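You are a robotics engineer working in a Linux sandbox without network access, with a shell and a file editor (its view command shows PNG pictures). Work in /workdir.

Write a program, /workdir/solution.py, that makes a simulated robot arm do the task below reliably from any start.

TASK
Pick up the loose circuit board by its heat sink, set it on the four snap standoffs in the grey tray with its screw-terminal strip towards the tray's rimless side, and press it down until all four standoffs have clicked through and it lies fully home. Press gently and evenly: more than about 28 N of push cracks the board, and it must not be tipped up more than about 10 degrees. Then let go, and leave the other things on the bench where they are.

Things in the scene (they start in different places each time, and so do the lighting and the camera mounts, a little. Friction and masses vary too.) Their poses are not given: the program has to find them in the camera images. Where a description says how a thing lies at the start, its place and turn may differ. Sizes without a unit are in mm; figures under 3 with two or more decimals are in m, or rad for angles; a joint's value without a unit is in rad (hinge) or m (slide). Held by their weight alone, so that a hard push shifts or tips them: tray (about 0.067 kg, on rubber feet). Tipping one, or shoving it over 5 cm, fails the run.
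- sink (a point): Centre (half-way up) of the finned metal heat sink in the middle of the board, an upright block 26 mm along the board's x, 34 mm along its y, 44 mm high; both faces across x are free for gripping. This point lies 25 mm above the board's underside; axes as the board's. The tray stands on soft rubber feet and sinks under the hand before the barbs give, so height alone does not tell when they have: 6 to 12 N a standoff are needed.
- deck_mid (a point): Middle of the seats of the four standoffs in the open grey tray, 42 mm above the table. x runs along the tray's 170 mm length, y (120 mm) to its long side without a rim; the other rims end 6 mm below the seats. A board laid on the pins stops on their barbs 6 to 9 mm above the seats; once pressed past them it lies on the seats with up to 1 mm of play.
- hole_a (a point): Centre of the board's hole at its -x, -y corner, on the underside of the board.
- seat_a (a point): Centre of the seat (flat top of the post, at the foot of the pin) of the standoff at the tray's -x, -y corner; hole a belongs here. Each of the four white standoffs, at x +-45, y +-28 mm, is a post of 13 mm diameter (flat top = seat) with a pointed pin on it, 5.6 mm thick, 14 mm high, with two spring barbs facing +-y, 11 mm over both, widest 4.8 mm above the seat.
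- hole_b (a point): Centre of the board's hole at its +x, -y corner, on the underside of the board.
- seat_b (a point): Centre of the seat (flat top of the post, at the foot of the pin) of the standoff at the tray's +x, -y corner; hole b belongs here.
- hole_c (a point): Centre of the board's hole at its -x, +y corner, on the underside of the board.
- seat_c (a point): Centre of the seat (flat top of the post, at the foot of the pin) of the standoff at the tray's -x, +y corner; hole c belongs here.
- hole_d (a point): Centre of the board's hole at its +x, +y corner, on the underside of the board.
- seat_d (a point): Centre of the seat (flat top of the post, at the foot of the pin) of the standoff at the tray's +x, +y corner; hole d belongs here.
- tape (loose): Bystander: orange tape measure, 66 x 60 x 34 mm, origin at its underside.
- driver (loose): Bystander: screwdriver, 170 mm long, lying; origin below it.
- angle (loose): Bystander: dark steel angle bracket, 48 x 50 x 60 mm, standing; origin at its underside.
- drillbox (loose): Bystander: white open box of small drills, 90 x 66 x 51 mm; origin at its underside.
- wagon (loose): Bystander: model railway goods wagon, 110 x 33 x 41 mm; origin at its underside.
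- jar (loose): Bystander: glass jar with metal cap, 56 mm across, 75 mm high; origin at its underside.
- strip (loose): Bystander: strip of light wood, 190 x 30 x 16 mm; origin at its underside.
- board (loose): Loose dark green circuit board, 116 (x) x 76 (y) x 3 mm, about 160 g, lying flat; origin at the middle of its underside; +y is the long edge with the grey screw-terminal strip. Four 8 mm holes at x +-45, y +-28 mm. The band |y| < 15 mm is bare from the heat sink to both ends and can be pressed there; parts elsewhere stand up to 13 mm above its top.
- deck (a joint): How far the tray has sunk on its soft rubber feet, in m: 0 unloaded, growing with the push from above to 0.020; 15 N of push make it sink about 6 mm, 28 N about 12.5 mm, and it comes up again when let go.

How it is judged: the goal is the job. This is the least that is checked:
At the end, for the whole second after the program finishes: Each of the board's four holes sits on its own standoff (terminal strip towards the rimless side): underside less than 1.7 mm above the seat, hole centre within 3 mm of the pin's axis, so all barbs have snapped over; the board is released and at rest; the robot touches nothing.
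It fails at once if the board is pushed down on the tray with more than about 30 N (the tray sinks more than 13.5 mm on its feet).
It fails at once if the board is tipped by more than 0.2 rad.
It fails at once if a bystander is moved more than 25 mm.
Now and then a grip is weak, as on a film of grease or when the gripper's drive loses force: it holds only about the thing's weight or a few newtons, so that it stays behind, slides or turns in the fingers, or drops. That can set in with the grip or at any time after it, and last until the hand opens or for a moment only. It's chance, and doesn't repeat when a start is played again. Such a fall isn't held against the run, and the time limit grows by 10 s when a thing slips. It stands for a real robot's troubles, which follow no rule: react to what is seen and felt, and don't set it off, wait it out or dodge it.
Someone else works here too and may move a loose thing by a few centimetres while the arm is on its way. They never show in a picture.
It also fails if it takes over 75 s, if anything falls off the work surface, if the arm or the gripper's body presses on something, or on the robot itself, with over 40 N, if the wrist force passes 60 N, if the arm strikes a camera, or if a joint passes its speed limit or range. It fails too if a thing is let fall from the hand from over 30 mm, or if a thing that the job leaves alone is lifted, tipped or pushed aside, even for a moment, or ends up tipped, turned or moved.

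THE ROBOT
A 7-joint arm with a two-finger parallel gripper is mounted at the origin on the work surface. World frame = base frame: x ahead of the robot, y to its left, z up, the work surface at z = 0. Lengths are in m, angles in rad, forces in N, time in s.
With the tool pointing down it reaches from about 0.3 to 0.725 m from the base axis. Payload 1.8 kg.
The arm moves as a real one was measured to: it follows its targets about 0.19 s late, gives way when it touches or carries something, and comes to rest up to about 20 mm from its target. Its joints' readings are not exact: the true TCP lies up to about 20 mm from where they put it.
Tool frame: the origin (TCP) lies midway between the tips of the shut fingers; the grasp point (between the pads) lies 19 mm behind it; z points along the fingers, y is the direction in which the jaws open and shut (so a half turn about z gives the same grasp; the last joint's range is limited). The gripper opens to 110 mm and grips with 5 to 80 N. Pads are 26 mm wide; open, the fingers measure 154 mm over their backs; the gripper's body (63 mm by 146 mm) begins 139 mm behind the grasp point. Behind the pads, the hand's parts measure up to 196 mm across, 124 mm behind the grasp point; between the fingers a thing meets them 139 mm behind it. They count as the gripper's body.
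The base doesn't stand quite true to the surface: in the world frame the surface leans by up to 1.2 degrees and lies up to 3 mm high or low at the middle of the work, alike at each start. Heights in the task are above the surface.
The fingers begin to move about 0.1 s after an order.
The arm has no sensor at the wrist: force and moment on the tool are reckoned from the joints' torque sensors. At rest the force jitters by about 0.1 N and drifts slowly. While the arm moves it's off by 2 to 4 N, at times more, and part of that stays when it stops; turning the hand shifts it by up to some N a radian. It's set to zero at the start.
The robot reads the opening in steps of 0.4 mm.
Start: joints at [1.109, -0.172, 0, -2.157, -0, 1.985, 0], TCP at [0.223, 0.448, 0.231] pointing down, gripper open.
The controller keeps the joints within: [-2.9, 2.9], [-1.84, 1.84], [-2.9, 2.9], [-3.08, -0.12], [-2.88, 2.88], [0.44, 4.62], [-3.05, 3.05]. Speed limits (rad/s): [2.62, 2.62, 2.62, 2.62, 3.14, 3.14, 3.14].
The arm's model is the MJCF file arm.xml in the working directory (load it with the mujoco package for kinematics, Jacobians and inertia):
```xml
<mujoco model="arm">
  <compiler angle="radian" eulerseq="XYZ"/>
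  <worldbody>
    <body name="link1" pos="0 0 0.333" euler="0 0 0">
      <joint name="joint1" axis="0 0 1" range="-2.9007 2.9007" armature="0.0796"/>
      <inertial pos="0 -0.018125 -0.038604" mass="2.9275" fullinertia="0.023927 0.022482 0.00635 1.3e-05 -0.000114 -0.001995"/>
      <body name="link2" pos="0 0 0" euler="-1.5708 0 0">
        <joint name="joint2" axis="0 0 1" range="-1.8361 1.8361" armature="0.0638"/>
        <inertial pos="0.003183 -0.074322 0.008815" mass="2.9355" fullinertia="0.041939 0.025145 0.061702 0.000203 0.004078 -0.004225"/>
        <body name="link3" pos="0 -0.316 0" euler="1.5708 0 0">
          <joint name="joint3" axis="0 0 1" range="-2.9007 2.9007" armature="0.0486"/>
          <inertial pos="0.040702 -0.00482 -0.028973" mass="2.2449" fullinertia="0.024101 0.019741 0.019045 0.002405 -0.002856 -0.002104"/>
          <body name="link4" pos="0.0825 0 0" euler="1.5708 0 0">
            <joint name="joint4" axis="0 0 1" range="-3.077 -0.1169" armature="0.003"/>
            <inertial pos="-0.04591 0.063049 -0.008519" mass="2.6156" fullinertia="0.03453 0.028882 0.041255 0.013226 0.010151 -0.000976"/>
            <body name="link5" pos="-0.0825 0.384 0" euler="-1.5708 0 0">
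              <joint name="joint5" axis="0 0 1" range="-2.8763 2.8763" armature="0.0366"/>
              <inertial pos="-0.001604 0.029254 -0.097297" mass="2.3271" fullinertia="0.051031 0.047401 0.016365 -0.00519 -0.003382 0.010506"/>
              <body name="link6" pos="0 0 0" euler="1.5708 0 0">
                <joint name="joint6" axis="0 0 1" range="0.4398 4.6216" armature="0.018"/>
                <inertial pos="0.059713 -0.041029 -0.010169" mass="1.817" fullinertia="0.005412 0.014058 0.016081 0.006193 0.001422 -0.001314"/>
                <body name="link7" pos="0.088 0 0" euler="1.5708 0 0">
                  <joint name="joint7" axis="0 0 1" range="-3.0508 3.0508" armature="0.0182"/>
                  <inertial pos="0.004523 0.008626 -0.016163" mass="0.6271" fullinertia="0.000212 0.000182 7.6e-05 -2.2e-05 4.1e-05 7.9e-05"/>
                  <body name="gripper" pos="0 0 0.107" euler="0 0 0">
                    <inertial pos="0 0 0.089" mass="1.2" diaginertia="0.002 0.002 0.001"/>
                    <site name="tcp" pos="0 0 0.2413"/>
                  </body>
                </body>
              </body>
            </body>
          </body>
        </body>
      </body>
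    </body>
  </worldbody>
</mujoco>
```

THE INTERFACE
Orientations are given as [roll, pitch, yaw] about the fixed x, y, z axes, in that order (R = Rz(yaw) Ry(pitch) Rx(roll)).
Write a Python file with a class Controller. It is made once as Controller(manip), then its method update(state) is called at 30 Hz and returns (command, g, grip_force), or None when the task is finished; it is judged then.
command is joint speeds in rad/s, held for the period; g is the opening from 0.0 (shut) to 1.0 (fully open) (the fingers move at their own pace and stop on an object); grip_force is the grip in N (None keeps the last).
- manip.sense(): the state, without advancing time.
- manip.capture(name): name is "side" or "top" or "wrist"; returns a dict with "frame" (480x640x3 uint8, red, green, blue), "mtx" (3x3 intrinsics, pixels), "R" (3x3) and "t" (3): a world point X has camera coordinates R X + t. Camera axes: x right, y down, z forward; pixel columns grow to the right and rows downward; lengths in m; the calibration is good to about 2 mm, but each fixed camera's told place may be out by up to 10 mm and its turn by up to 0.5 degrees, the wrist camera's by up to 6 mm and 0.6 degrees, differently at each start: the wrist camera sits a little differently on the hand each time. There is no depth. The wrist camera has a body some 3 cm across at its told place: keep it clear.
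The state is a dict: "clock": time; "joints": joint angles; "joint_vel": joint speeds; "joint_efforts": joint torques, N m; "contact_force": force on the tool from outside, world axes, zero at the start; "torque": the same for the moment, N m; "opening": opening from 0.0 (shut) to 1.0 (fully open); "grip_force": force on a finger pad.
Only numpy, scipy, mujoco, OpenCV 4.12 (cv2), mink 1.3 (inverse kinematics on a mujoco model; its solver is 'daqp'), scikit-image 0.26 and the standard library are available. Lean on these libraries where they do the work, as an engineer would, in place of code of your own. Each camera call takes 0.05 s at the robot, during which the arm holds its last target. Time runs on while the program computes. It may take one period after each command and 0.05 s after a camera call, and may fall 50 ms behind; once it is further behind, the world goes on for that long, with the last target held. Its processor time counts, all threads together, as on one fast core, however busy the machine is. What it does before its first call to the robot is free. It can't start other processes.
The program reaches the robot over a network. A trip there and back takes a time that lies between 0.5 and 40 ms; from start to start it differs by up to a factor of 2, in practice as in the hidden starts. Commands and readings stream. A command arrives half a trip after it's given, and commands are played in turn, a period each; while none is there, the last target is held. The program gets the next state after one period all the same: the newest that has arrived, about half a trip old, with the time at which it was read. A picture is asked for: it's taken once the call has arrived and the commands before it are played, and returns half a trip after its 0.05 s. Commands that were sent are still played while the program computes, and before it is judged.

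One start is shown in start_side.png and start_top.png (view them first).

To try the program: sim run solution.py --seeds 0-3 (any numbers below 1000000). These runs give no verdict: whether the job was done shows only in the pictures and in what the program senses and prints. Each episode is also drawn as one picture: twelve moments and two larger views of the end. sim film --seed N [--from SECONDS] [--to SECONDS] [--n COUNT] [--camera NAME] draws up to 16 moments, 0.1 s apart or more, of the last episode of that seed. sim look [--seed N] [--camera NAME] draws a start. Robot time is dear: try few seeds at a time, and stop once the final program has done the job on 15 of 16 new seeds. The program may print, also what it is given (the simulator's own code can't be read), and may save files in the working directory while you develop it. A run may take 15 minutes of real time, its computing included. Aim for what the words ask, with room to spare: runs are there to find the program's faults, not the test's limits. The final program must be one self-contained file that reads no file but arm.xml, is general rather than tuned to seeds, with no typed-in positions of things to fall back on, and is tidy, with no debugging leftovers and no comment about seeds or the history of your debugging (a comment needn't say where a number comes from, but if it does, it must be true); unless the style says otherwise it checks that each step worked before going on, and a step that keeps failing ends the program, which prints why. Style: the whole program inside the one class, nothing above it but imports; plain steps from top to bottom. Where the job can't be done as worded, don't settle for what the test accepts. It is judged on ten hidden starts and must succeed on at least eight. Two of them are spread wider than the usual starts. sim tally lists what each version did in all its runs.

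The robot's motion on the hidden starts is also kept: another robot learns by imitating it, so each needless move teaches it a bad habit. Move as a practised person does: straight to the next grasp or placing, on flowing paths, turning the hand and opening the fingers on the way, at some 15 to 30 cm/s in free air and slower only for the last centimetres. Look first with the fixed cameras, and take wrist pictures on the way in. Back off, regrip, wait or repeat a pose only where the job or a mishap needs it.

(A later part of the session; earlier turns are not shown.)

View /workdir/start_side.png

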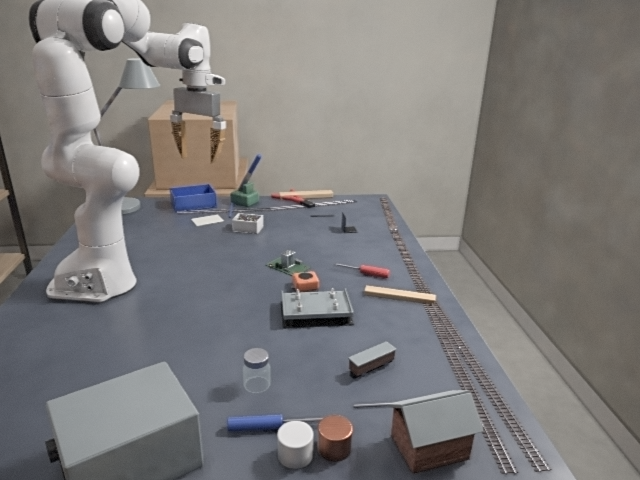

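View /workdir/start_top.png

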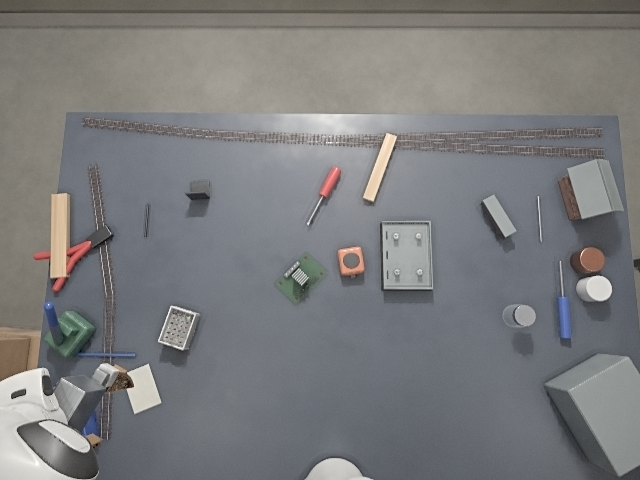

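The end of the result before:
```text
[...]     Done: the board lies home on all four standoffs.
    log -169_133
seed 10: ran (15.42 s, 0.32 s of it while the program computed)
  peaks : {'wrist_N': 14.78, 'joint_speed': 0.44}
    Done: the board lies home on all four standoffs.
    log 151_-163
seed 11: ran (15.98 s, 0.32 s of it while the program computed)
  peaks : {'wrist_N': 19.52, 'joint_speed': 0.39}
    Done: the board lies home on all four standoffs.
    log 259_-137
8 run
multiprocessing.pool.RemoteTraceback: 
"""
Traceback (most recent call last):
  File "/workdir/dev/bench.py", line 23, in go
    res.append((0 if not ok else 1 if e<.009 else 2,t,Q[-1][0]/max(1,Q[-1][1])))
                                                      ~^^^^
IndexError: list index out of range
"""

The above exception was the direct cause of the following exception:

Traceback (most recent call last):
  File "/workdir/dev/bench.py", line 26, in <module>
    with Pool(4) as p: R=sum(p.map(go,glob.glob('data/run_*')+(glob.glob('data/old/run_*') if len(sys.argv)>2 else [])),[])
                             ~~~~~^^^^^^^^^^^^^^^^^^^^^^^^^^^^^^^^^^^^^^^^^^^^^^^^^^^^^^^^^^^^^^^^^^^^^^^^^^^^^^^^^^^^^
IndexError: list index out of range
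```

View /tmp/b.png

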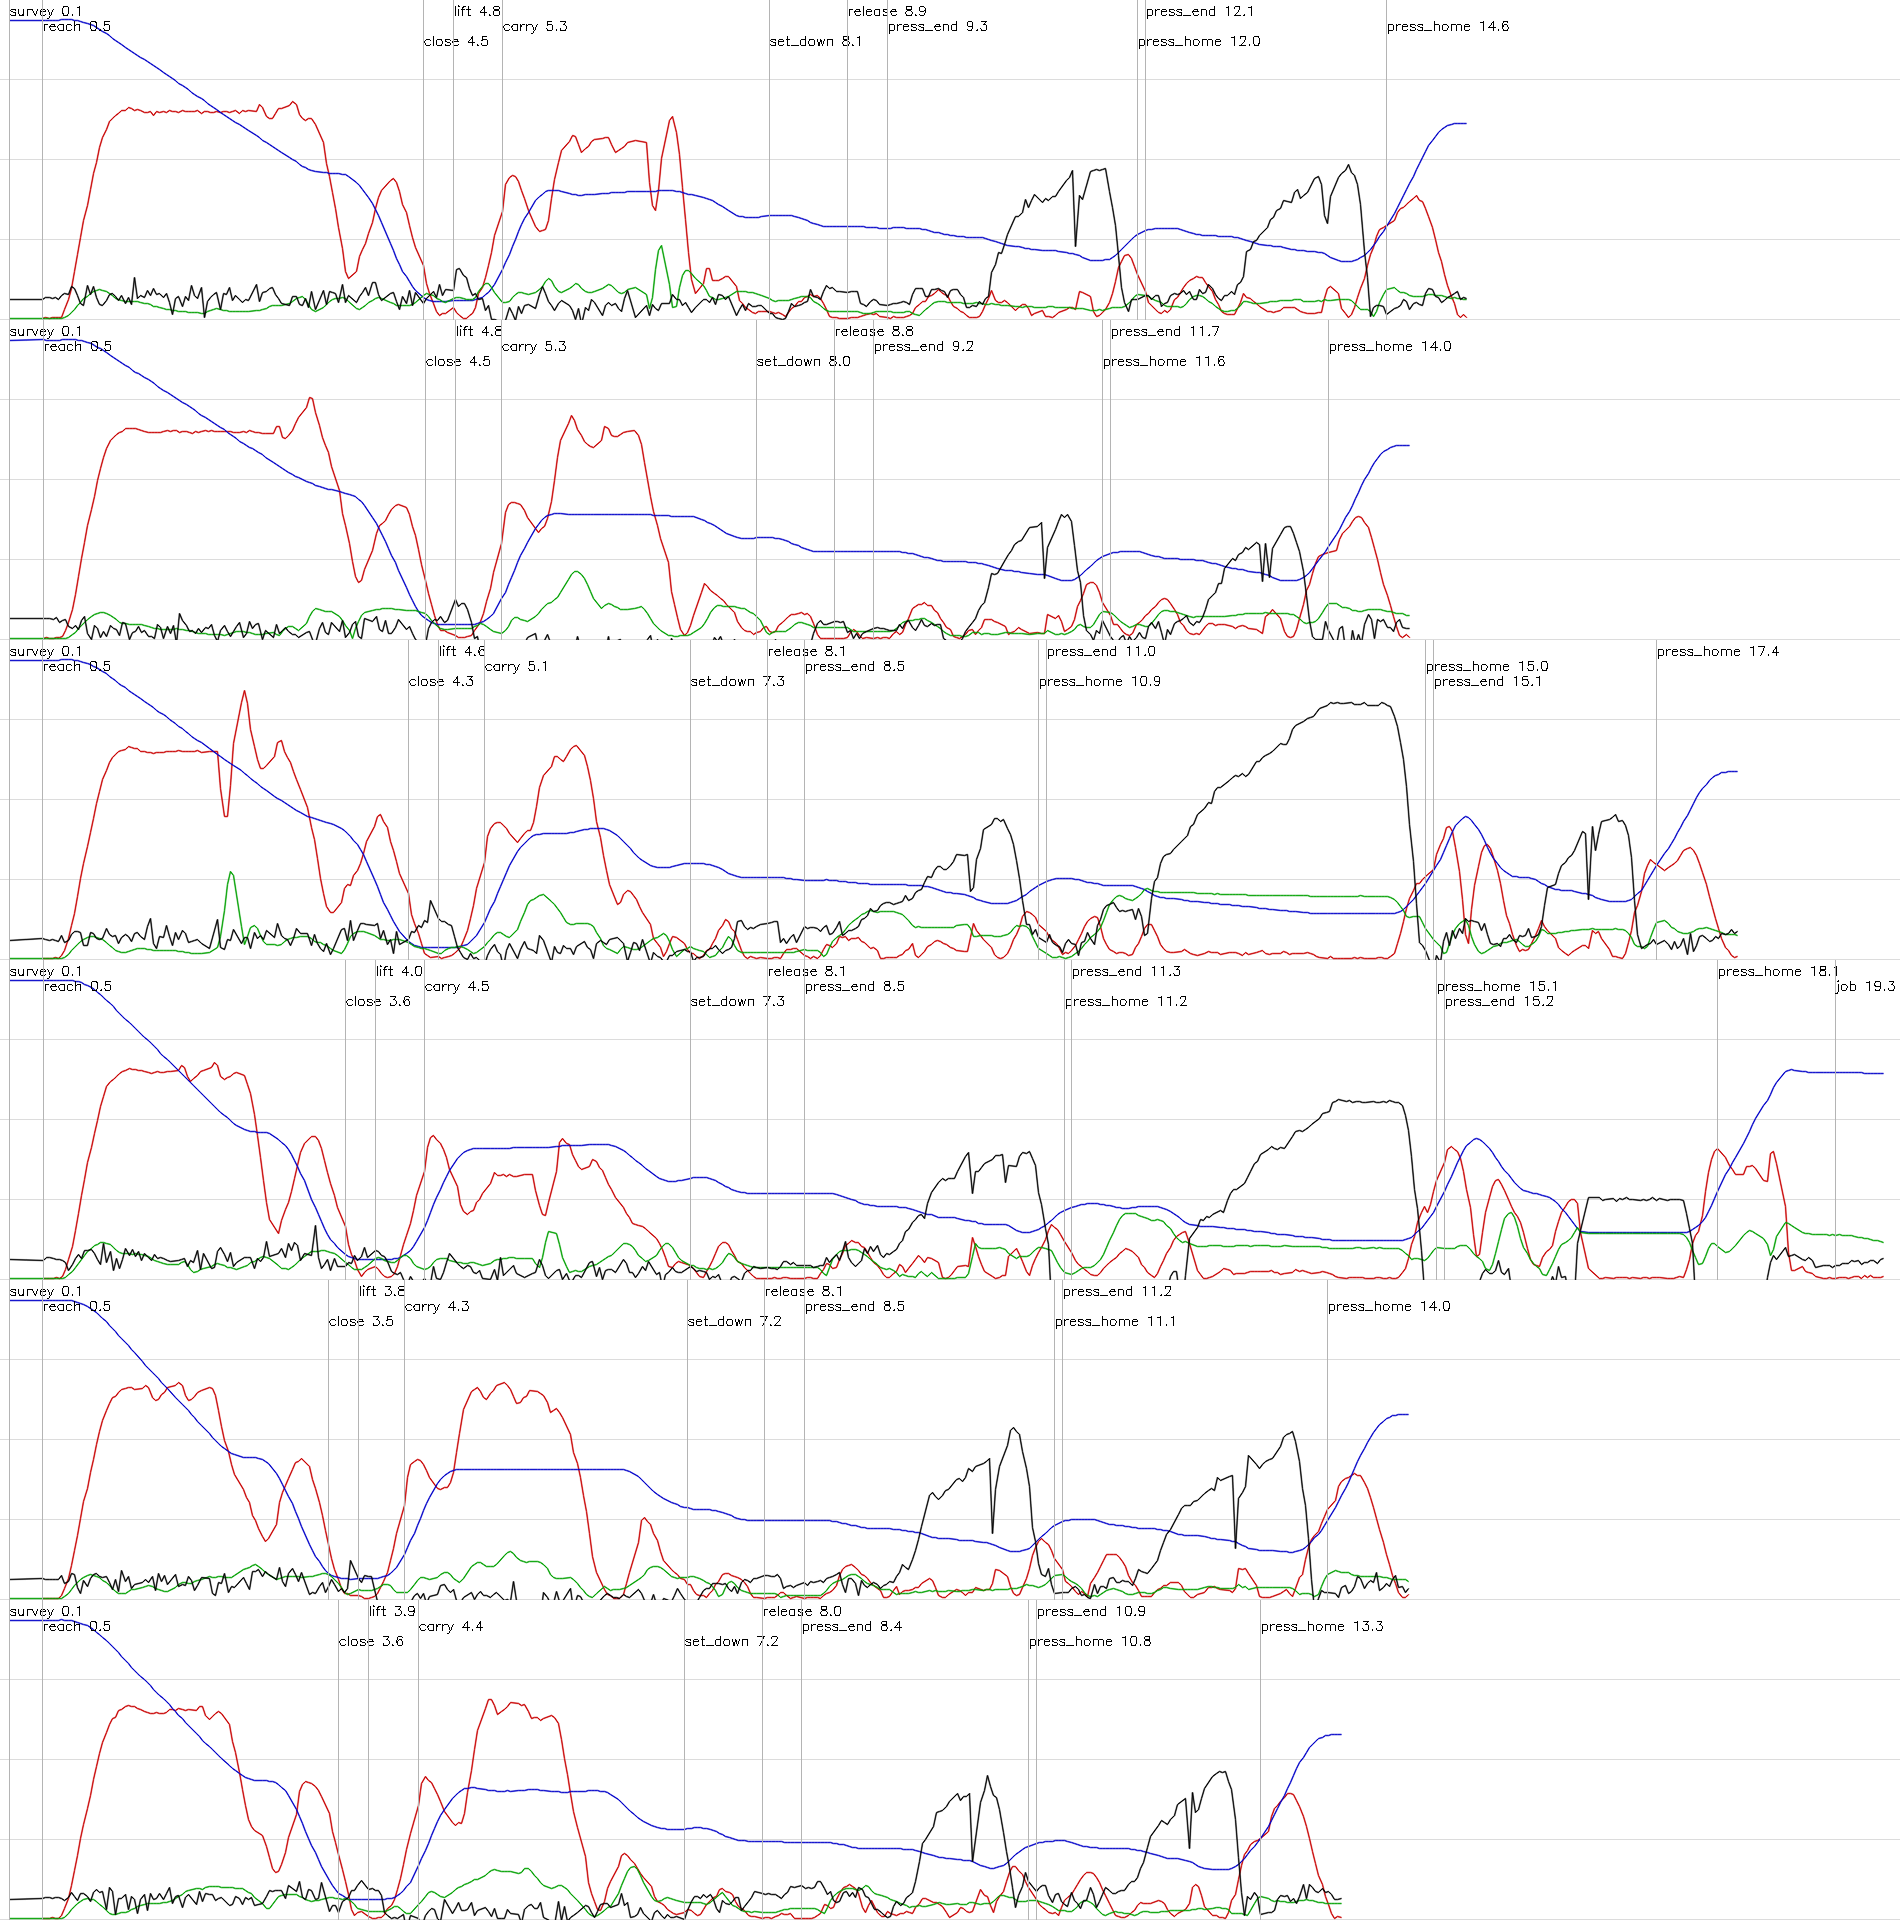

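```bash
cd /workdir; for k in -94_111 102_-100; do python dev/show.py $k b; python dev/show.py $k f 7 12.6; done; python dev/show.py 102_-100 l 10.4 13 4;python dev/show.py -94_111 l 8.4 12.5 4; python dev/show.py 102_-100 p 8 20 2
```

View /tmp/a.png

```text
8.47 True [6.3 5.7 6.  6.6] z 43.4 F 0.1 push 0.0 [-0.  -2.3 17.2] misfit 0.9
10.15 True [6.5 4.4 4.8 6.8] z 39.9 F 10.4 push 18.0 [-8.4 -0.1 10.1] misfit 1.1
10.43 True [ 6.5 -0.3  0.2  6.9] z 38.3 F 14.0 push 21.6 [-9.3 -0.6  5.2] misfit 1.9
11.02 True [ 6.5 -0.2  0.4  7.2] z 44.1 F 0.0 push 0.0 [-11.2  -1.2  14. ] misfit 0.9
12.43 True [ 6.4 -1.4 -0.6  7.1] z 39.5 F 11.6 push 13.2 [-1.4 -1.9  6.5] misfit 1.7
12.68 True [ 6.5 -1.2 -0.7  7. ] z 37.8 F 15.9 push 16.0 [-1.4 -1.8  6.2] misfit 1.6
12.94 True [ 6.6 -1.2 -0.8  7. ] z 36.2 F 19.0 push 18.8 [-1.2 -1.8  5.9] misfit 1.7
13.22 True [ 6.6 -1.3 -0.8  7.1] z 34.5 F 21.0 push 22.0 [-1.1 -1.8  5.5] misfit 1.8
13.47 True [ 6.5 -1.4 -0.8  7.2] z 32.8 F 23.5 push 24.8 [-1.  -1.8  5.3] misfit 1.9
13.72 True [ 6.6 -1.6 -1.   7.2] z 31.2 F 26.9 push 27.3 [-0.9 -1.8  5. ] misfit 1.9
13.97 True [ 6.6 -1.6 -0.9  7.2] z 30.1 F 28.9 push 27.6 [-0.9 -1.8  4.8] misfit 1.9
14.22 True [ 6.6 -1.5 -0.9  7.3] z 30.1 F 29.4 push 27.6 [-0.9 -1.8  4.8] misfit 1.9
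14.47 True [ 6.7 -1.6 -1.   7.3] z 30.1 F 29.3 push 27.6 [-0.9 -1.8  4.8] misfit 1.9
15.09 True [15.8 -0.6  0.  16.4] z 44.1 F -1.1 push 0.0 [ 0.3 -1.3 17.7] misfit 2.8
16.38 True [ 5.5 -0.7 -0.2  6. ] z 41.7 F 6.9 push 11.3 [ 5.6  0.3 13. ] misfit 0.9
16.66 True [ 3.8 -0.9 -0.6  4.1] z 40.0 F 11.3 push 14.6 [ 5.3  0.1 11.4] misfit 1.1
16.94 True [-0.6 -1.1 -0.6 -0.1] z 38.8 F 14.4 push 17.8 [ 5.3 -0.   5.8] misfit 1.1
17.52 True [-0.6 -0.5  0.6  0.5] z 43.9 F -0.9 push 0.0 [11.5  2.6 31.5] misfit 1.5
15 7.20 board 0.004 80 101 [499.4 101.5  62.2  -0.4  -2.1 -11.5] in hand [  1.4   0.5  10.3 178.3   2. ]
15 7.20 tray 0.01 171 174 [498.9 103.   43.2   0.2  -1.  -11.2] in hand [  2.4  -0.3  29.3 178.8   0.9]
16 8.08 board 0.004 82 101 [498.2 102.7  52.8   0.2  -1.2 -11.5] in hand [  1.4   0.6  10.  178.4   2.2]
16 8.08 tray 0.01 178 184 [498.5 103.1  43.1  -0.1  -1.  -11.2] in hand [  1.6   0.9  19.7 178.1   2. ]
17 8.47 board 0.01 138 164 [497.9 102.5  49.6   0.2  -1.3 -11.3] in hand [  1.1   0.6  11.  178.4   2.3]
17 8.47 tray 0.01 213 219 [498.1 103.3  43.4  -0.1  -1.7 -11.2] in hand [  1.8   0.8  17.2 178.1   2.7]
18 10.15 board 0.01 134 169 [497.4 104.2  45.5   0.2  -0.3 -11.1] in hand [  -1.     8.3    4.5 -179.9   -1.7]
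18 10.15 tray 0.01 204 215 [497.8 105.2  39.9  -0.1  -1.6 -11.1] in hand [  0.    8.3  10.2 179.8  -0.4]
19 10.43 board 0.01 129 169 [496.3 104.2  41.6   0.3   2.7 -11.3] in hand [  -0.7    8.4    1.9 -179.7   -4.6]
19 10.43 tray 0.01 210 218 [497.5 105.3  38.3  -0.1  -1.6 -11.1] in hand [  0.6   9.3   5.3 179.9  -0.3]
20 11.02 board 0.01 144 165 [498.1 104.   47.6   0.6   2.5 -11.2] in hand [   0.3   11.2   10.5 -179.3   -4.3]
20 11.02 tray 0.01 212 222 [498.3 104.8  44.1  -0.   -1.8 -11.1] in hand [   1.2   11.2   14.  -180.     0. ]
21 12.43 board 0.01 134 164 [501.9 103.2  42.4   0.7   3.2 -11.5] in hand [   0.9    2.6    3.6 -178.9   -4.2]
21 12.43 tray 0.01 218 219 [501.1 104.4  39.5  -0.1  -1.7 -11.4] in hand [   1.9    1.5    6.5 -179.7    0.8]
8.47 True [6.1 6.2 7.3 7.2] z 43.5 F -0.7 push 0.0 [-0.4  1.4 22.2] misfit 0.8
9.88 True [5.6 4.7 5.8 6.7] z 40.5 F 8.3 push 13.2 [-10.7  -1.2   8.1] misfit 1.0
10.17 True [5.6 4.  5.2 6.8] z 39.2 F 11.2 push 16.4 [-11.   -1.3   7. ] misfit 1.0
10.45 True [6.  3.4 4.6 7.2] z 38.7 F 12.3 push 19.7 [-7.8 -0.9  3.4] misfit 1.0
10.70 True [ 5.7 -0.5  0.6  6.7] z 40.2 F 10.2 push 22.5 [-8.9 -1.  -0.5] misfit 1.3
11.28 True [ 6.  -0.   1.   6.9] z 48.6 F -3.8 push 0.0 [-8.4 -1.3  6. ] misfit 1.1
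12.60 True [ 5.4 -0.7  0.2  6.2] z 43.1 F 2.7 push 12.1 [-7.7 -1.3 -1.9] misfit 1.1
12.85 True [ 5.6 -0.7  0.1  6.4] z 42.6 F 5.7 push 14.9 [-7.5 -1.3 -2.2] misfit 1.0
13.10 True [ 5.5 -0.8  0.2  6.5] z 40.9 F 8.8 push 17.7 [-7.4 -1.3 -2.7] misfit 1.1
13.35 True [ 5.5 -0.9 -0.   6.5] z 39.4 F 13.1 push 20.5 [-7.4 -1.3 -3.4] misfit 1.1
13.61 True [ 5.7 -1.  -0.   6.7] z 38.0 F 13.9 push 23.3 [-7.2 -1.3 -4. ] misfit 1.1
13.89 True [ 5.6 -1.  -0.1  6.5] z 36.3 F 17.0 push 26.2 [-7.1 -1.3 -4.9] misfit 1.2
14.18 True [ 5.6 -1.1 -0.2  6.5] z 35.2 F 19.8 push 26.5 [-6.9 -1.3 -5.4] misfit 1.3
14.46 True [ 5.6 -1.1 -0.2  6.5] z 35.2 F 19.6 push 26.5 [-6.8 -1.3 -5.4] misfit 1.3
15.21 True [ 6.3 -0.7 -0.   6.9] z 54.7 F -6.8 push 0.0 [-6.3 -1.7  6.4] misfit 1.6
16.73 True [ 9.6 -1.8 -1.5  9.9] z 40.7 F 5.1 push 17.1 [-6.2 -2.2 -4.4] misfit 2.4
16.98 True [ 5.5 -0.6  0.2  6.4] z 42.0 F 7.4 push 17.6 [-7.9 -2.4 -6.3] misfit 1.3
17.27 True [ 5.5 -0.6  0.2  6.3] z 42.0 F 7.5 push 17.6 [-7.9 -2.4 -6.3] misfit 1.3
17.55 True [ 5.5 -0.7  0.2  6.3] z 42.0 F 7.5 push 17.6 [-7.9 -2.4 -6.3] misfit 1.3
18.17 False [ -2.5 -20.4 -19.5  -1.6] z 54.7 F -5.0 push 0.0 [ 6.1 -1.3 17.3] misfit 8.8
18.35 False [ -2.5 -20.4 -19.5  -1.6] z 54.7 F -6.8 push 0.0 [ 9.2 -2.4 42.4] misfit 8.8
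18.57 False [ -2.5 -20.4 -19.5  -1.6] z 54.7 F -6.0 push 0.0 [13.3 -3.6 71.5] misfit 8.8
18.79 False [ -2.5 -20.4 -19.5  -1.6] z 54.7 F 1.0 push 0.0 [25.8 -3.  97.8] misfit 8.8
18.98 False [ -2.5 -20.4 -19.5  -1.6] z 54.7 F 0.7 push 0.0 [ 26.1  -3.2 102.9] misfit 8.8
19.19 False [ -2.5 -20.4 -19.5  -1.6] z 54.7 F -0.8 push 0.0 [ 25.3  -3.3 101.4] misfit 8.8
16 7.27 board 0.004 93 101 [ 580.9 -123.2   61.4   -0.2   -1.7  -21.6] in hand [  -1.6    0.1   15.  -178.5    0.7]
16 7.27 tray 0.01 173 173 [ 580.9 -124.4   43.3   -0.4   -0.7  -21.8] in hand [  -2.2    0.2   33.2 -178.7   -0.3]
17 8.08 board 0.004 93 101 [ 579.8 -123.9   50.9   -0.4   -0.7  -21.7] in hand [  -1.6    0.1   14.9 -178.5    0.8]
17 8.08 tray 0.01 179 179 [ 580.8 -124.2   43.2   -0.9   -0.6  -21.7] in hand [  -1.2    1.2   22.6 -179.     0.7]
18 8.47 board 0.01 158 163 [ 580.2 -124.6   50.2   -0.    -1.2  -21.7] in hand [  -2.     0.8   15.6 -178.1    1.3]
18 8.47 tray 0.01 203 203 [ 580.6 -124.1   43.5   -1.1   -1.1  -21.7] in hand [  -1.1    0.9   22.2 -179.2    1.2]
19 9.88 board 0.01 154 163 [ 580.1 -123.3   46.3    0.1   -0.5  -21.5] in hand [   0.4   10.9    2.4 -178.8   -0.7]
19 9.88 tray 0.01 207 207 [ 580.3 -122.5   40.5   -1.    -1.1  -21.6] in hand [   1.3   10.7    8.1 -179.9   -0.1]
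20 10.17 board 0.01 153 163 [ 580.  -123.2   44.6    0.1   -0.1  -21.5] in hand [   0.4   11.2    1.6 -178.7   -1. ]
20 10.17 tray 0.01 213 213 [ 580.1 -122.4   39.2   -1.    -1.1  -21.6] in hand [   1.3   11.     6.9 -179.9    0. ]
21 10.45 board 0.01 145 159 [ 579.8 -122.7   44.     0.2    0.7  -21.5] in hand [   0.1    7.9   -1.8 -178.8   -2.2]
21 10.45 tray 0.01 212 212 [ 580.  -122.    38.7   -1.    -1.   -21.6] in hand [   0.9    7.8    3.5 -180.    -0.5]
22 10.70 board 0.01 139 156 [ 578.8 -122.4   43.3    0.1    2.9  -21.4] in hand [   0.2    8.1   -3.6 -178.8   -4.2]
22 10.70 tray 0.01 220 220 [ 579.9 -122.    40.2   -1.    -1.   -21.6] in hand [   1.     8.9   -0.5 -179.9   -0.3]
23 11.28 board 0.01 153 169 [ 576.9 -122.2   52.     0.    -0.7  -21.6] in hand [   0.5    7.8    2.1 -178.8   -0.2]
23 11.28 tray 0.01 216 219 [ 578.1 -121.9   48.6   -1.    -4.5  -21.6] in hand [   1.3    8.8    5.5 -179.7    3.6]
24 12.60 board 0.01 134 158 [ 589.4 -124.4   45.9   -0.     2.7  -21.1] in hand [   0.4    7.8   -4.2 -179.    -6.6]
24 12.60 tray 0.01 216 216 [ 589.8 -123.6   43.1   -0.9   -1.1  -21.3] in hand [   1.3    7.7   -1.5 -179.9   -2.8]
10.48 ['press_home', 'press_end'] [ 572.3 -119.9   41.9] e [ 3.  -0.6 -3.4] F [ 1.8 -1.8 13. ] push 20.6 op 109.9 g 8 cpu 1
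10.62 ['press_home', 'press_end'] [ 571.9 -119.7   40.8] e [ 2.6 -0.4 -3.5] F [ 2.6  0.1 11.7] push 22.5 op 109.9 g 8 cpu 0
10.80 ['press_home', 'press_end'] [ 571.6 -119.6   35.6] e [ 2.3 -0.3 -8.5] F [ 1.8 -0.3 13.2] push 12.3 op 109.9 g 8 cpu 0
10.93 ['press_home', 'press_end'] [ 572.4 -119.8   38.1] e [ 3.1 -0.5 -6.4] F [-0.3  2.6  8.3] push 1.6 op 109.9 g 8 cpu 0
11.07 ['press_home', 'press_end'] [ 572.1 -119.9   45.4] e [ 2.8 -0.6 -2.7] F [ 3.6 -0.3 -5.5] push 0.0 op 109.9 g 6 cpu 0
11.20 ['inspect', 'look'] [ 569.8 -119.8   52.7] e [ 0.5 -0.5 -2.5] F [ 2.7  0.7 -3.5] push 0.0 op 109.9 g 6 cpu 0
11.38 ['press_end', 'wait'] [ 568.3 -119.6   57.1] e [-1.  -0.3 -5. ] F [ 0.8  3.  -3.3] push 0.0 op 109.9 g 6 cpu 0
11.52 ['press_end', 'wait'] [ 568.2 -119.6   57.9] e [-1.4 -0.2 -4.8] F [ 1.7  2.  -4. ] push 0.0 op 109.9 g 6 cpu 0
11.65 ['press_end', 'wait'] [ 568.9 -119.4   56.9] e [-3.   0.8 -5.6] F [ 2.   1.8 -5.6] push 0.0 op 109.9 g 6 cpu 1
11.78 ['press_end', 'wait'] [ 571.6 -119.9   54.9] e [-5.6  2.  -7. ] F [ 0.7  2.3 -5.1] push 0.0 op 109.9 g 5 cpu 0
11.92 ['press_end', 'wait'] [ 576.2 -121.    54.9] e [-6.1  2.5 -6.5] F [ 1.4  1.6 -5.2] push 0.0 op 109.9 g 5 cpu 1
12.05 ['press_home', 'press_end'] [ 579.  -121.7   55.7] e [-5.5  2.6 -4.9] F [ 1.4  1.1 -5.1] push 0.8 op 109.9 g 5 cpu 0
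12.18 ['press_home', 'press_end'] [ 579.4 -121.7   55.7] e [-5.3  2.6 -3.3] F [ 2.4  2.1 -5.4] push 4.2 op 109.9 g 5 cpu 0
12.32 ['press_home', 'press_end'] [ 580.3 -121.9   52.2] e [-4.4  2.4 -5.2] F [ 3.1  0.5 -2.2] push 7.5 op 109.9 g 6 cpu 1
12.45 ['press_home', 'press_end'] [ 581.8 -122.1   45.2] e [ -2.9   2.2 -10.5] F [ 3.3  0.4 -5.5] push 10.8 op 109.9 g 5 cpu 0
12.63 ['press_home', 'press_end'] [ 582.3 -122.1   40.7] e [ -2.4   2.2 -13.8] F [0.1 2.3 4.9] push 13.1 op 109.9 g 6 cpu 0
12.77 ['press_home', 'press_end'] [ 582.2 -122.1   40.6] e [ -2.5   2.2 -13. ] F [0.8 1.9 5.6] push 14.9 op 109.9 g 6 cpu 1
12.95 ['press_home', 'press_end'] [ 582.3 -122.1   38.7] e [ -2.4   2.2 -14. ] F [-1.3  1.8  8.2] push 16.8 op 109.9 g 7 cpu 0
8.53 ['press_end', 'wait'] [497.2 101.1  60.6] e [-0.9 -0.2  0.1] F [ 1.5 -0.8  1.4] push 0.0 op 109.1 g 1 cpu 0
8.67 ['press_end', 'wait'] [497.8 101.4  60.7] e [-0.3  0.   0.3] F [ 1.5 -1.4  1.5] push 0.0 op 109.9 g 0 cpu 0
8.80 ['press_end', 'wait'] [498.5 103.   60.4] e [1.8 1.2 0.6] F [ 0.4 -1.9  1.4] push 0.0 op 109.9 g 0 cpu 1
8.93 ['press_end', 'wait'] [495.9 104.9  59.1] e [2.8 1.8 1.3] F [ 0.7 -1.9  1.1] push 0.0 op 109.9 g 1 cpu 0
9.07 ['press_end', 'wait'] [492.9 106.1  58.2] e [4.2 1.4 2.7] F [ 2.3 -0.6  2.5] push 0.0 op 109.9 g 1 cpu 0
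9.20 ['press_end', 'wait'] [490.9 106.8  57.6] e [4.5 1.3 3.3] F [ 3.3 -0.5  3.4] push 0.0 op 109.9 g 1 cpu 1
9.33 ['press_home', 'press_end'] [490.6 107.   57.5] e [4.5 1.3 5.1] F [ 2.7 -1.4  4.5] push 3.3 op 109.9 g 1 cpu 0
9.47 ['press_home', 'press_end'] [490.5 106.9  57.4] e [4.4 1.3 6.7] F [ 2.7 -1.2  4.6] push 6.7 op 109.9 g 1 cpu 0
9.60 ['press_home', 'press_end'] [489.2 106.7  56.5] e [3.2 1.  7.5] F [ 4.2 -0.6  5.1] push 10.0 op 109.9 g 3 cpu 0
9.73 ['press_home', 'press_end'] [489.1 106.6  55.9] e [3.  0.9 8.5] F [ 4.7 -0.1  7.1] push 13.3 op 109.9 g 4 cpu 0
9.87 ['press_home', 'press_end'] [489.  106.6  53.3] e [3.  1.  6.8] F [ 3.  -0.9  9.1] push 15.2 op 109.9 g 6 cpu 0
10.00 ['press_home', 'press_end'] [489.1 106.7  50.8] e [3.  1.  5.3] F [ 3.8 -1.5  9.2] push 17.1 op 109.9 g 8 cpu 1
10.18 ['press_home', 'press_end'] [489.4 106.8  49. ] e [3.3 1.1 4.4] F [ 4.  -1.2 10.5] push 18.9 op 109.9 g 9 cpu 2
10.32 ['press_home', 'press_end'] [488.2 106.6  44.8] e [2.1 0.9 1.3] F [ 3.8 -1.7 11.3] push 21.2 op 109.9 g 11 cpu 0
10.50 ['press_home', 'press_end'] [488.1 106.6  42.6] e [ 2.1  0.9 -0.4] F [ 1.5  1.1 15.1] push 14.1 op 109.9 g 11 cpu 0
10.63 ['press_home', 'press_end'] [488.5 106.7  43.2] e [2.5 1.  0.1] F [-1.3 -0.1 13.1] push 3.4 op 109.9 g 11 cpu 0
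10.77 ['press_home', 'press_end'] [489.2 106.8  48. ] e [3.1 1.1 2.4] F [-0.4 -1.9  4.8] push 0.0 op 109.9 g 9 cpu 0
10.90 ['press_home', 'press_end'] [487.6 106.2  55.2] e [1.5 0.5 2.9] F [ 0.3 -1.7  1.1] push 0.0 op 109.9 g 0 cpu 1
11.08 ['press_end', 'wait'] [486.1 105.8  61. ] e [0.1 0.1 0.3] F [ 1.5 -1.2 -0.4] push 0.0 op 109.9 g 0 cpu 0
11.22 ['press_end', 'wait'] [486.1 105.7  62.2] e [0.  0.1 0.2] F [ 1.4 -1.8 -0.5] push 0.0 op 109.9 g 0 cpu 0
11.35 ['press_end', 'wait'] [487.5 105.6  60.8] e [-0.8  0.2 -0.6] F [ 1.4 -0.4 -2. ] push 0.0 op 109.9 g 0 cpu 0
11.48 ['press_end', 'wait'] [492.4 103.8  58.6] e [-1.9 -0.9 -1.1] F [-0.3 -0.4  0.1] push 0.0 op 109.9 g 0 cpu 1
11.62 ['press_end', 'wait'] [497.7 102.7  56.8] e [-3.7 -1.1 -0.9] F [-2.3 -0.   3.7] push 0.0 op 109.9 g 2 cpu 0
11.75 ['press_end', 'wait'] [499.  103.1  56.2] e [-6.3 -0.4 -0.5] F [-5.6 -1.5  3.9] push 0.0 op 109.9 g 2 cpu 1
11.88 ['press_home', 'press_end'] [499.9 103.1  56.4] e [-5.9 -0.3  1.5] F [-5.2 -1.5  3.6] push 3.3 op 109.9 g 2 cpu 0
12.02 ['press_home', 'press_end'] [499.2 103.   54.3] e [-6.6 -0.4  1.1] F [-1.1 -0.3  2.8] push 6.7 op 109.9 g 1 cpu 1
12.15 ['press_home', 'press_end'] [499.1 102.8  49. ] e [-6.7 -0.5 -2.5] F [-2.9 -2.   7.2] push 10.0 op 109.9 g 4 cpu 1
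12.28 ['press_home', 'press_end'] [499.1 102.9  46.8] e [-6.7 -0.5 -3.7] F [-3.8 -1.8 10.6] push 12.2 op 109.9 g 5 cpu 0
12.47 ['press_home', 'press_end'] [499.2 102.9  45. ] e [-6.6 -0.5 -4.5] F [-4.  -0.5 12.6] push 14.1 op 109.9 g 6 cpu 1
```

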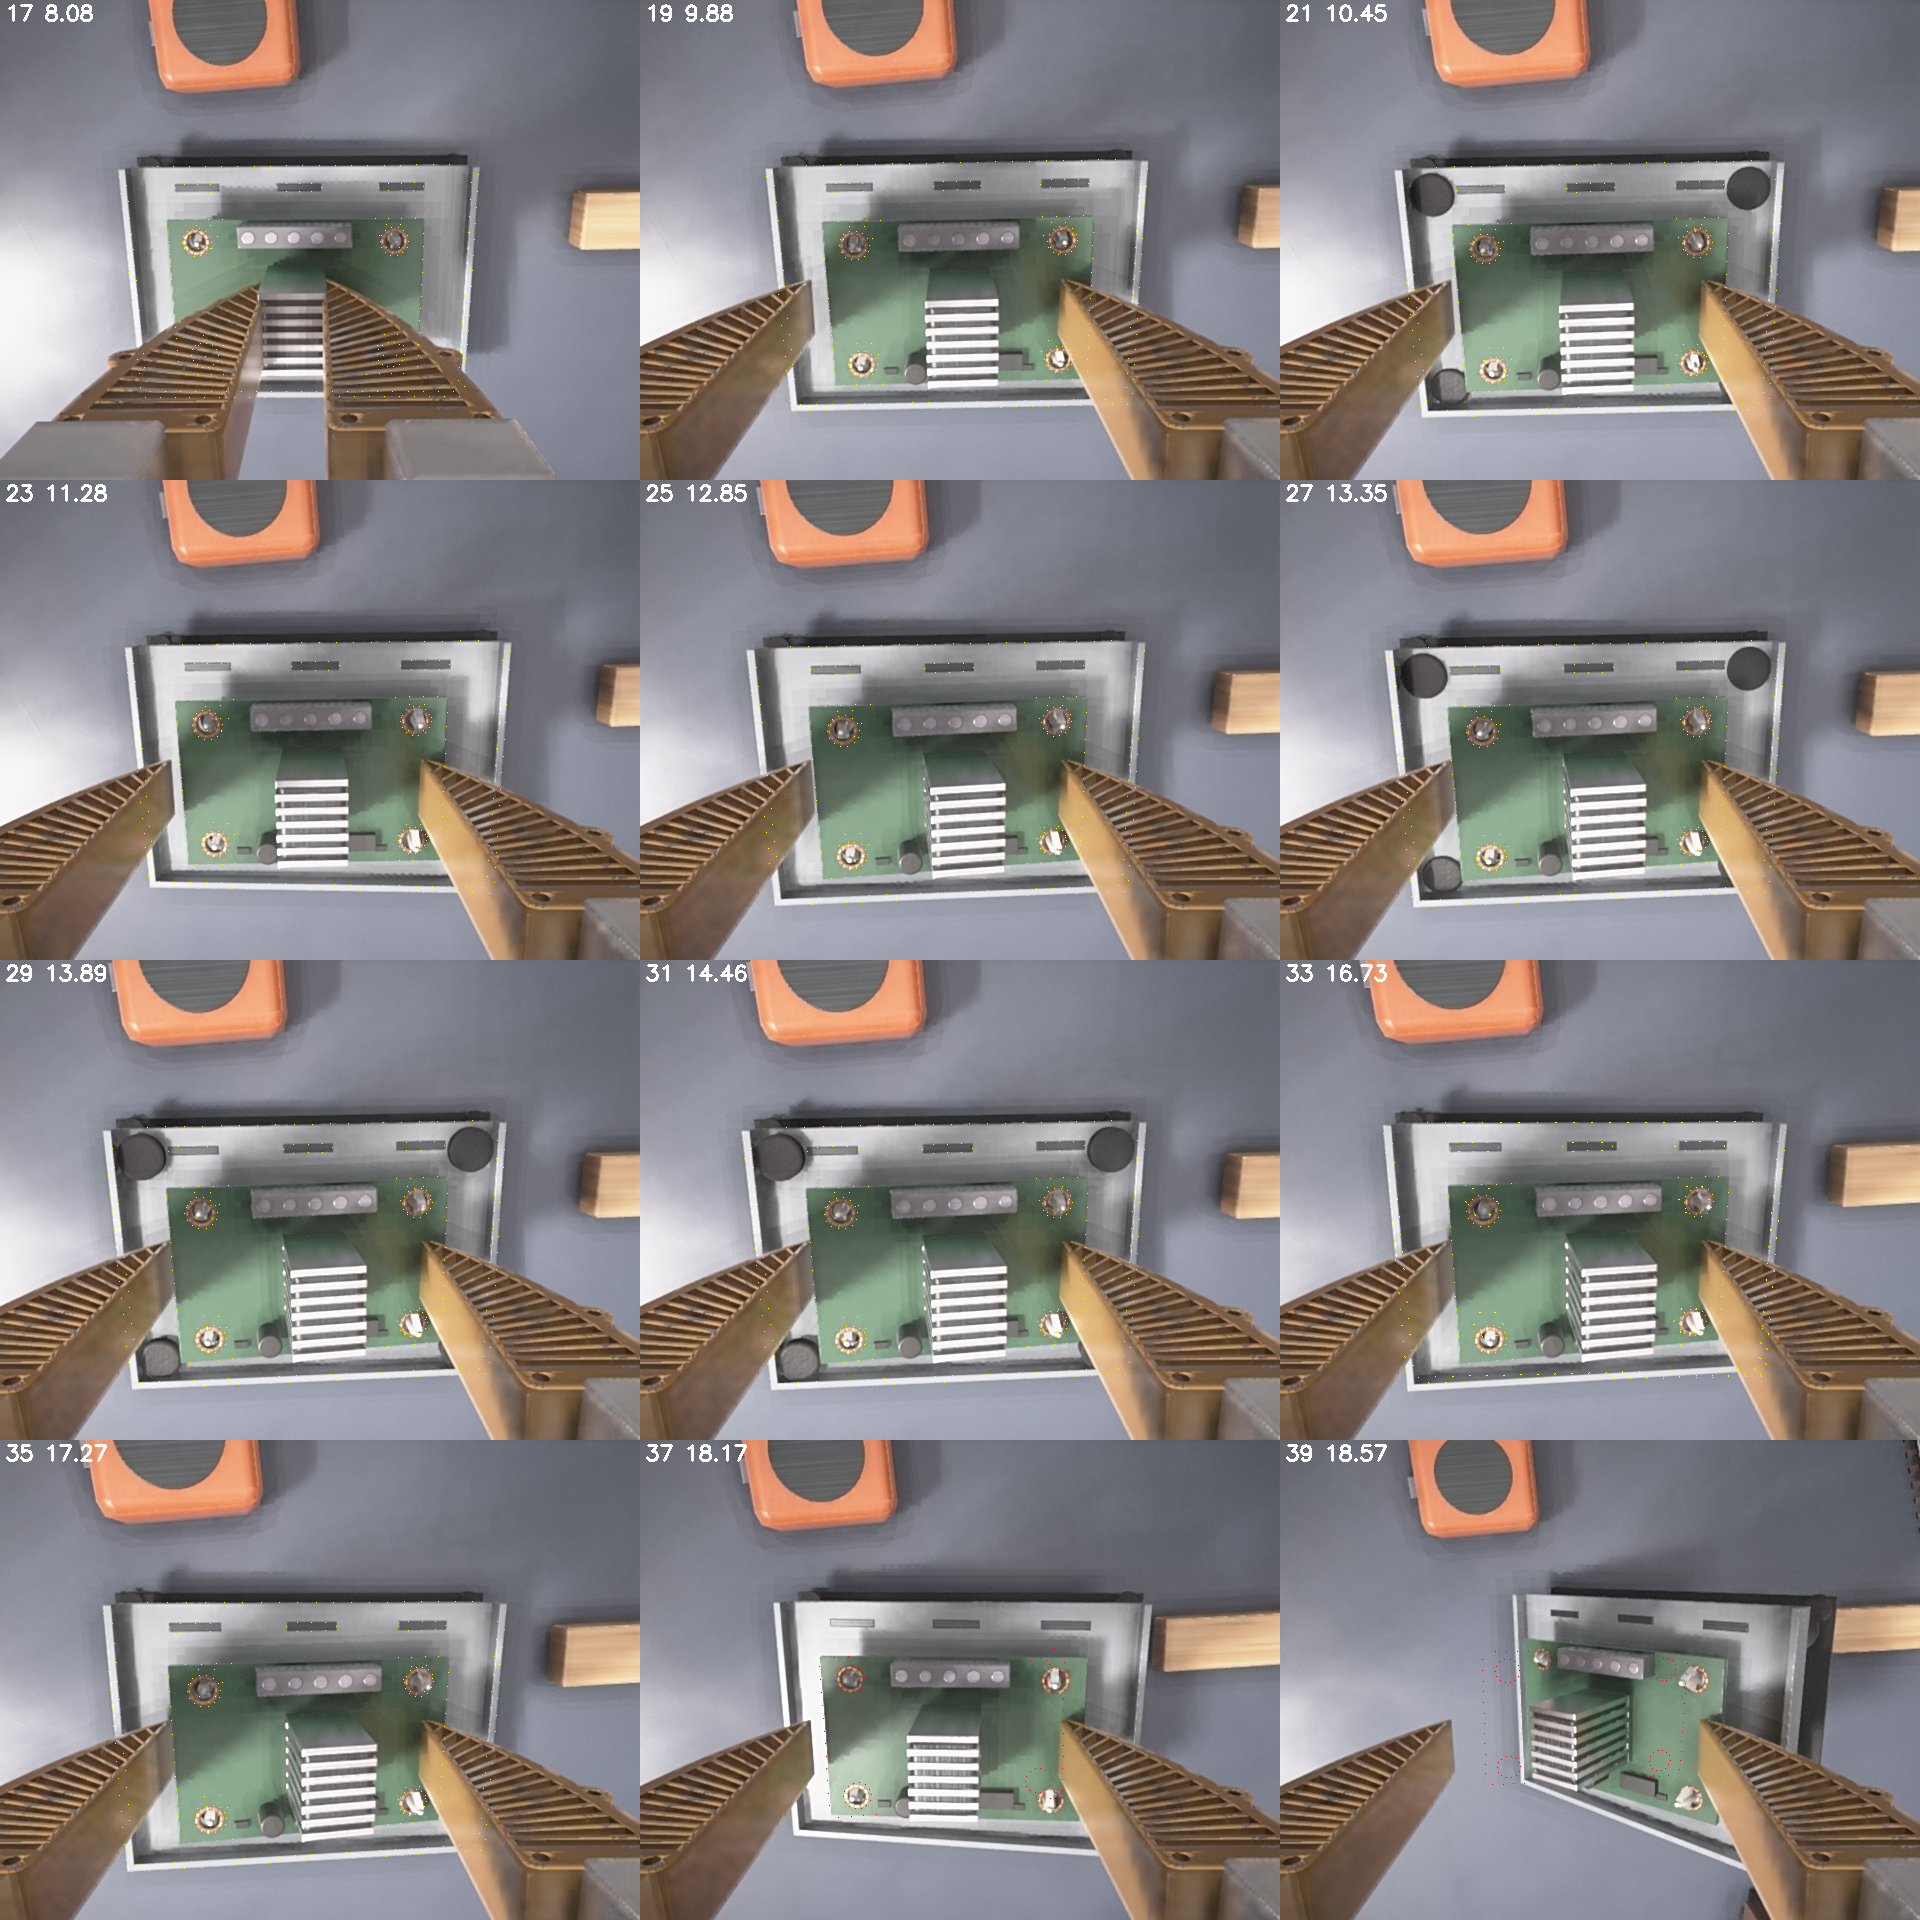

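```bash
cd /workdir; python dev/show.py 102_-100 l 10.0 10.8 1; cat > dev/tip.py <<'E'
import pickle,glob,numpy as np
inv=np.linalg.inv
for f in glob.glob('data/run_*')+glob.glob('data/old/run_*'):
    L,P,F,M,M0=pickle.load(open(f,'rb')); o=[]
    for i,k,reach,g,T,good,seen,E in F[1:]:
        l=[l for l in L if l['st']['clock']==P[i]['t']]
        if k=='board' and l and l[0]['push']>8:
            X=inv(T)@M; t=np.array([(X@[x,y,0,1])[:3] for y in(-.055,.055) for x in (0,)])*1e3; t=t[np.argmin(abs(t[:,0]))]
            o.append('%.1f/%.1f@%.0f'%(t[0],t[2]-3,l[0]['st']['contact_force'][2]))
    print(f[5:],((inv(M0)@M)[:3,3]*1e3).round(1),' '.join(o))
E
python dev/tip.py
```

```text
10.02 ['press_home', 'press_end'] [ 569.3 -119.3   47.4] e [-0.  -0.  -0.5] F [ 1.4  0.8 10. ] push 15.5 op 109.9 g 5 cpu 0
10.05 ['press_home', 'press_end'] [ 569.4 -119.3   47. ] e [ 0.1 -0.  -0.6] F [ 0.5  1.8 10. ] push 16.0 op 109.9 g 5 cpu 0
10.08 ['press_home', 'press_end'] [ 569.4 -119.4   46.5] e [ 0.1 -0.1 -0.9] F [ 1.2  2.  11. ] push 16.4 op 109.9 g 5 cpu 1
10.17 ['press_home', 'press_end'] [ 569.5 -119.3   45.1] e [ 0.2 -0.  -2.1] F [ 0.6  0.8 12.8] push 16.9 op 109.9 g 6 cpu 15
10.20 ['press_home', 'press_end'] [ 569.8 -119.4   44.7] e [ 0.5 -0.1 -2.2] F [ 0.4  2.9 13.3] push 17.4 op 109.9 g 6 cpu 1
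10.23 ['press_home', 'press_end'] [ 571.5 -119.7   44.3] e [ 2.2 -0.4 -2.4] F [ 4.1 -1.5  8.2] push 17.8 op 109.9 g 5 cpu 1
10.27 ['press_home', 'press_end'] [ 572.7 -120.    43.9] e [ 3.4 -0.7 -2.6] F [ 0.2 -1.4 10.9] push 18.3 op 109.9 g 7 cpu 0
10.30 ['press_home', 'press_end'] [ 572.4 -119.9   43. ] e [ 3.1 -0.5 -3.2] F [ 2.  -1.2 11. ] push 18.8 op 109.9 g 7 cpu 0
10.33 ['press_home', 'press_end'] [ 572.3 -119.9   42.4] e [ 3.  -0.5 -3.6] F [ 2.4 -1.5 11.4] push 19.2 op 109.9 g 8 cpu 0
10.37 ['press_home', 'press_end'] [ 572.3 -119.9   42.1] e [ 3.  -0.5 -3.7] F [ 2.4 -1.4 12. ] push 19.7 op 109.9 g 8 cpu 0
10.45 ['press_home', 'press_end'] [ 572.3 -119.9   41.9] e [ 3.  -0.6 -3.7] F [ 1.5 -1.7 12.5] push 20.2 op 109.9 g 8 cpu 12
10.48 ['press_home', 'press_end'] [ 572.3 -119.9   41.9] e [ 3.  -0.6 -3.4] F [ 1.8 -1.8 13. ] push 20.6 op 109.9 g 8 cpu 1
10.52 ['press_home', 'press_end'] [ 572.4 -119.9   41.9] e [ 3.1 -0.6 -3.2] F [ 1.6 -1.5 13. ] push 21.1 op 109.9 g 8 cpu 0
10.55 ['press_home', 'press_end'] [ 572.3 -119.9   41.8] e [ 3.  -0.6 -3.1] F [ 2.  -1.4 13.1] push 21.6 op 109.9 g 8 cpu 0
10.58 ['press_home', 'press_end'] [ 572.2 -119.9   41.7] e [ 2.9 -0.5 -2.9] F [ 3.2 -1.6  9.5] push 22.0 op 109.9 g 7 cpu 1
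10.62 ['press_home', 'press_end'] [ 571.9 -119.7   40.8] e [ 2.6 -0.4 -3.5] F [ 2.6  0.1 11.7] push 22.5 op 109.9 g 8 cpu 0
10.70 ['press_home', 'press_end'] [ 571.4 -119.7   37.7] e [ 2.1 -0.4 -6.5] F [ 4.  -0.3 11.6] push 20.3 op 109.9 g 8 cpu 14
10.73 ['press_home', 'press_end'] [ 571.5 -119.6   36.6] e [ 2.2 -0.3 -7.5] F [ 2.   0.2 12.8] push 17.6 op 109.9 g 8 cpu 1
10.77 ['press_home', 'press_end'] [ 571.6 -119.6   35.9] e [ 2.3 -0.3 -8.2] F [ 0.7  0.1 13.3] push 15.0 op 109.9 g 8 cpu 0
10.80 ['press_home', 'press_end'] [ 571.6 -119.6   35.6] e [ 2.3 -0.3 -8.5] F [ 1.8 -0.3 13.2] push 12.3 op 109.9 g 8 cpu 0
run_102_-100.pkl [ 2.7 -0.2  2.3] 44.0/-0.1@10 43.7/-0.7@13 47.1/-3.0@12 47.0/-3.1@12 47.3/-1.8@4 47.3/-1.8@6 47.5/-2.5@9 47.6/-2.8@14 47.7/-3.3@15 47.8/-4.1@18 47.9/-4.5@20 47.9/-4.5@20 47.3/-2.7@8 47.3/-2.5@8 47.3/-2.5@7 47.3/-2.5@7
run_-103_207.pkl [ 1.2 -1.  -2.7] 43.6/0.3@10 43.9/0.2@12 43.7/-0.0@15 44.0/-0.5@16 -48.3/1.0@9 -48.3/0.8@12 -48.1/0.4@15 -47.0/-0.3@15
run_259_-137.pkl [-2.9  2.4 -0.5] 43.6/1.7@11 43.6/1.4@14 43.7/1.3@16 43.6/1.2@9 43.9/0.8@19 -49.0/1.9@9 -49.0/1.6@11 -48.9/1.5@15 -48.9/1.1@17
run_142_-206.pkl [-0.1 -1.5 -4. ] 43.5/1.8@10 43.5/1.4@12 43.4/1.5@14 43.5/1.1@17 -48.5/2.1@8 -48.5/1.9@11 -48.2/1.1@13 -47.3/0.6@14 -47.3/0.6@17
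run_-169_133.pkl [ 2.5  2.5 -2.9] 42.7/0.6@7 42.6/0.4@11 42.5/0.5@11 -49.1/0.7@8 -49.1/0.4@10 -49.1/-0.0@11
run_151_-163.pkl [-1.  -4.2  0.1] 44.0/2.3@9 44.1/2.0@13 44.1/1.7@12 -47.6/1.6@9 -47.6/1.2@13 -47.5/0.6@15
run_-94_111.pkl [ 6.4  0.7 -2.7] 46.5/2.9@10 46.3/2.7@14 52.0/4.4@12 52.1/4.1@16 52.1/3.9@20 52.2/3.6@22 52.2/3.4@24 52.3/3.4@27 52.4/3.1@29 52.3/3.1@30 52.3/3.1@29 -50.2/4.3@7 -50.0/4.5@13 -49.8/3.7@15
run_259_-211.pkl [ 0.8  1.2 -6.5] 43.4/1.9@9 43.4/1.5@13 43.4/1.3@15 43.2/1.1@17 -47.9/0.6@8 -47.8/0.4@11 -47.8/0.2@6 -47.7/-0.0@16
old/run_187_-122.pkl [-1.5  1.  -3.1] 42.5/-0.0@8 42.7/-0.3@12 42.7/-0.6@8 42.8/-0.9@16 -48.7/1.3@7 -48.8/0.9@10 -48.7/0.4@10
old/run_-305_169.pkl [ 1.7  0.1 -4.5] 43.0/0.6@6 43.1/0.2@9 43.3/0.0@14 43.4/-0.6@15 -47.8/1.3@8 -47.8/0.7@9 -47.8/0.3@10 -47.7/-0.4@16
old/run_160_-290.pkl [-2.   1.5 -1.6] 43.8/2.0@8 43.8/1.8@11 43.9/1.5@14 43.6/1.1@14 -47.1/2.3@9 -47.2/2.1@12 -47.2/1.9@7 -47.0/1.4@18
old/run_-65_253.pkl [-0.2 -4.2 -3.6] 43.4/1.9@9 43.3/1.7@12 43.3/1.6@14 43.5/1.0@18 -47.7/1.5@10 -47.7/1.1@14 -47.6/0.9@15
```

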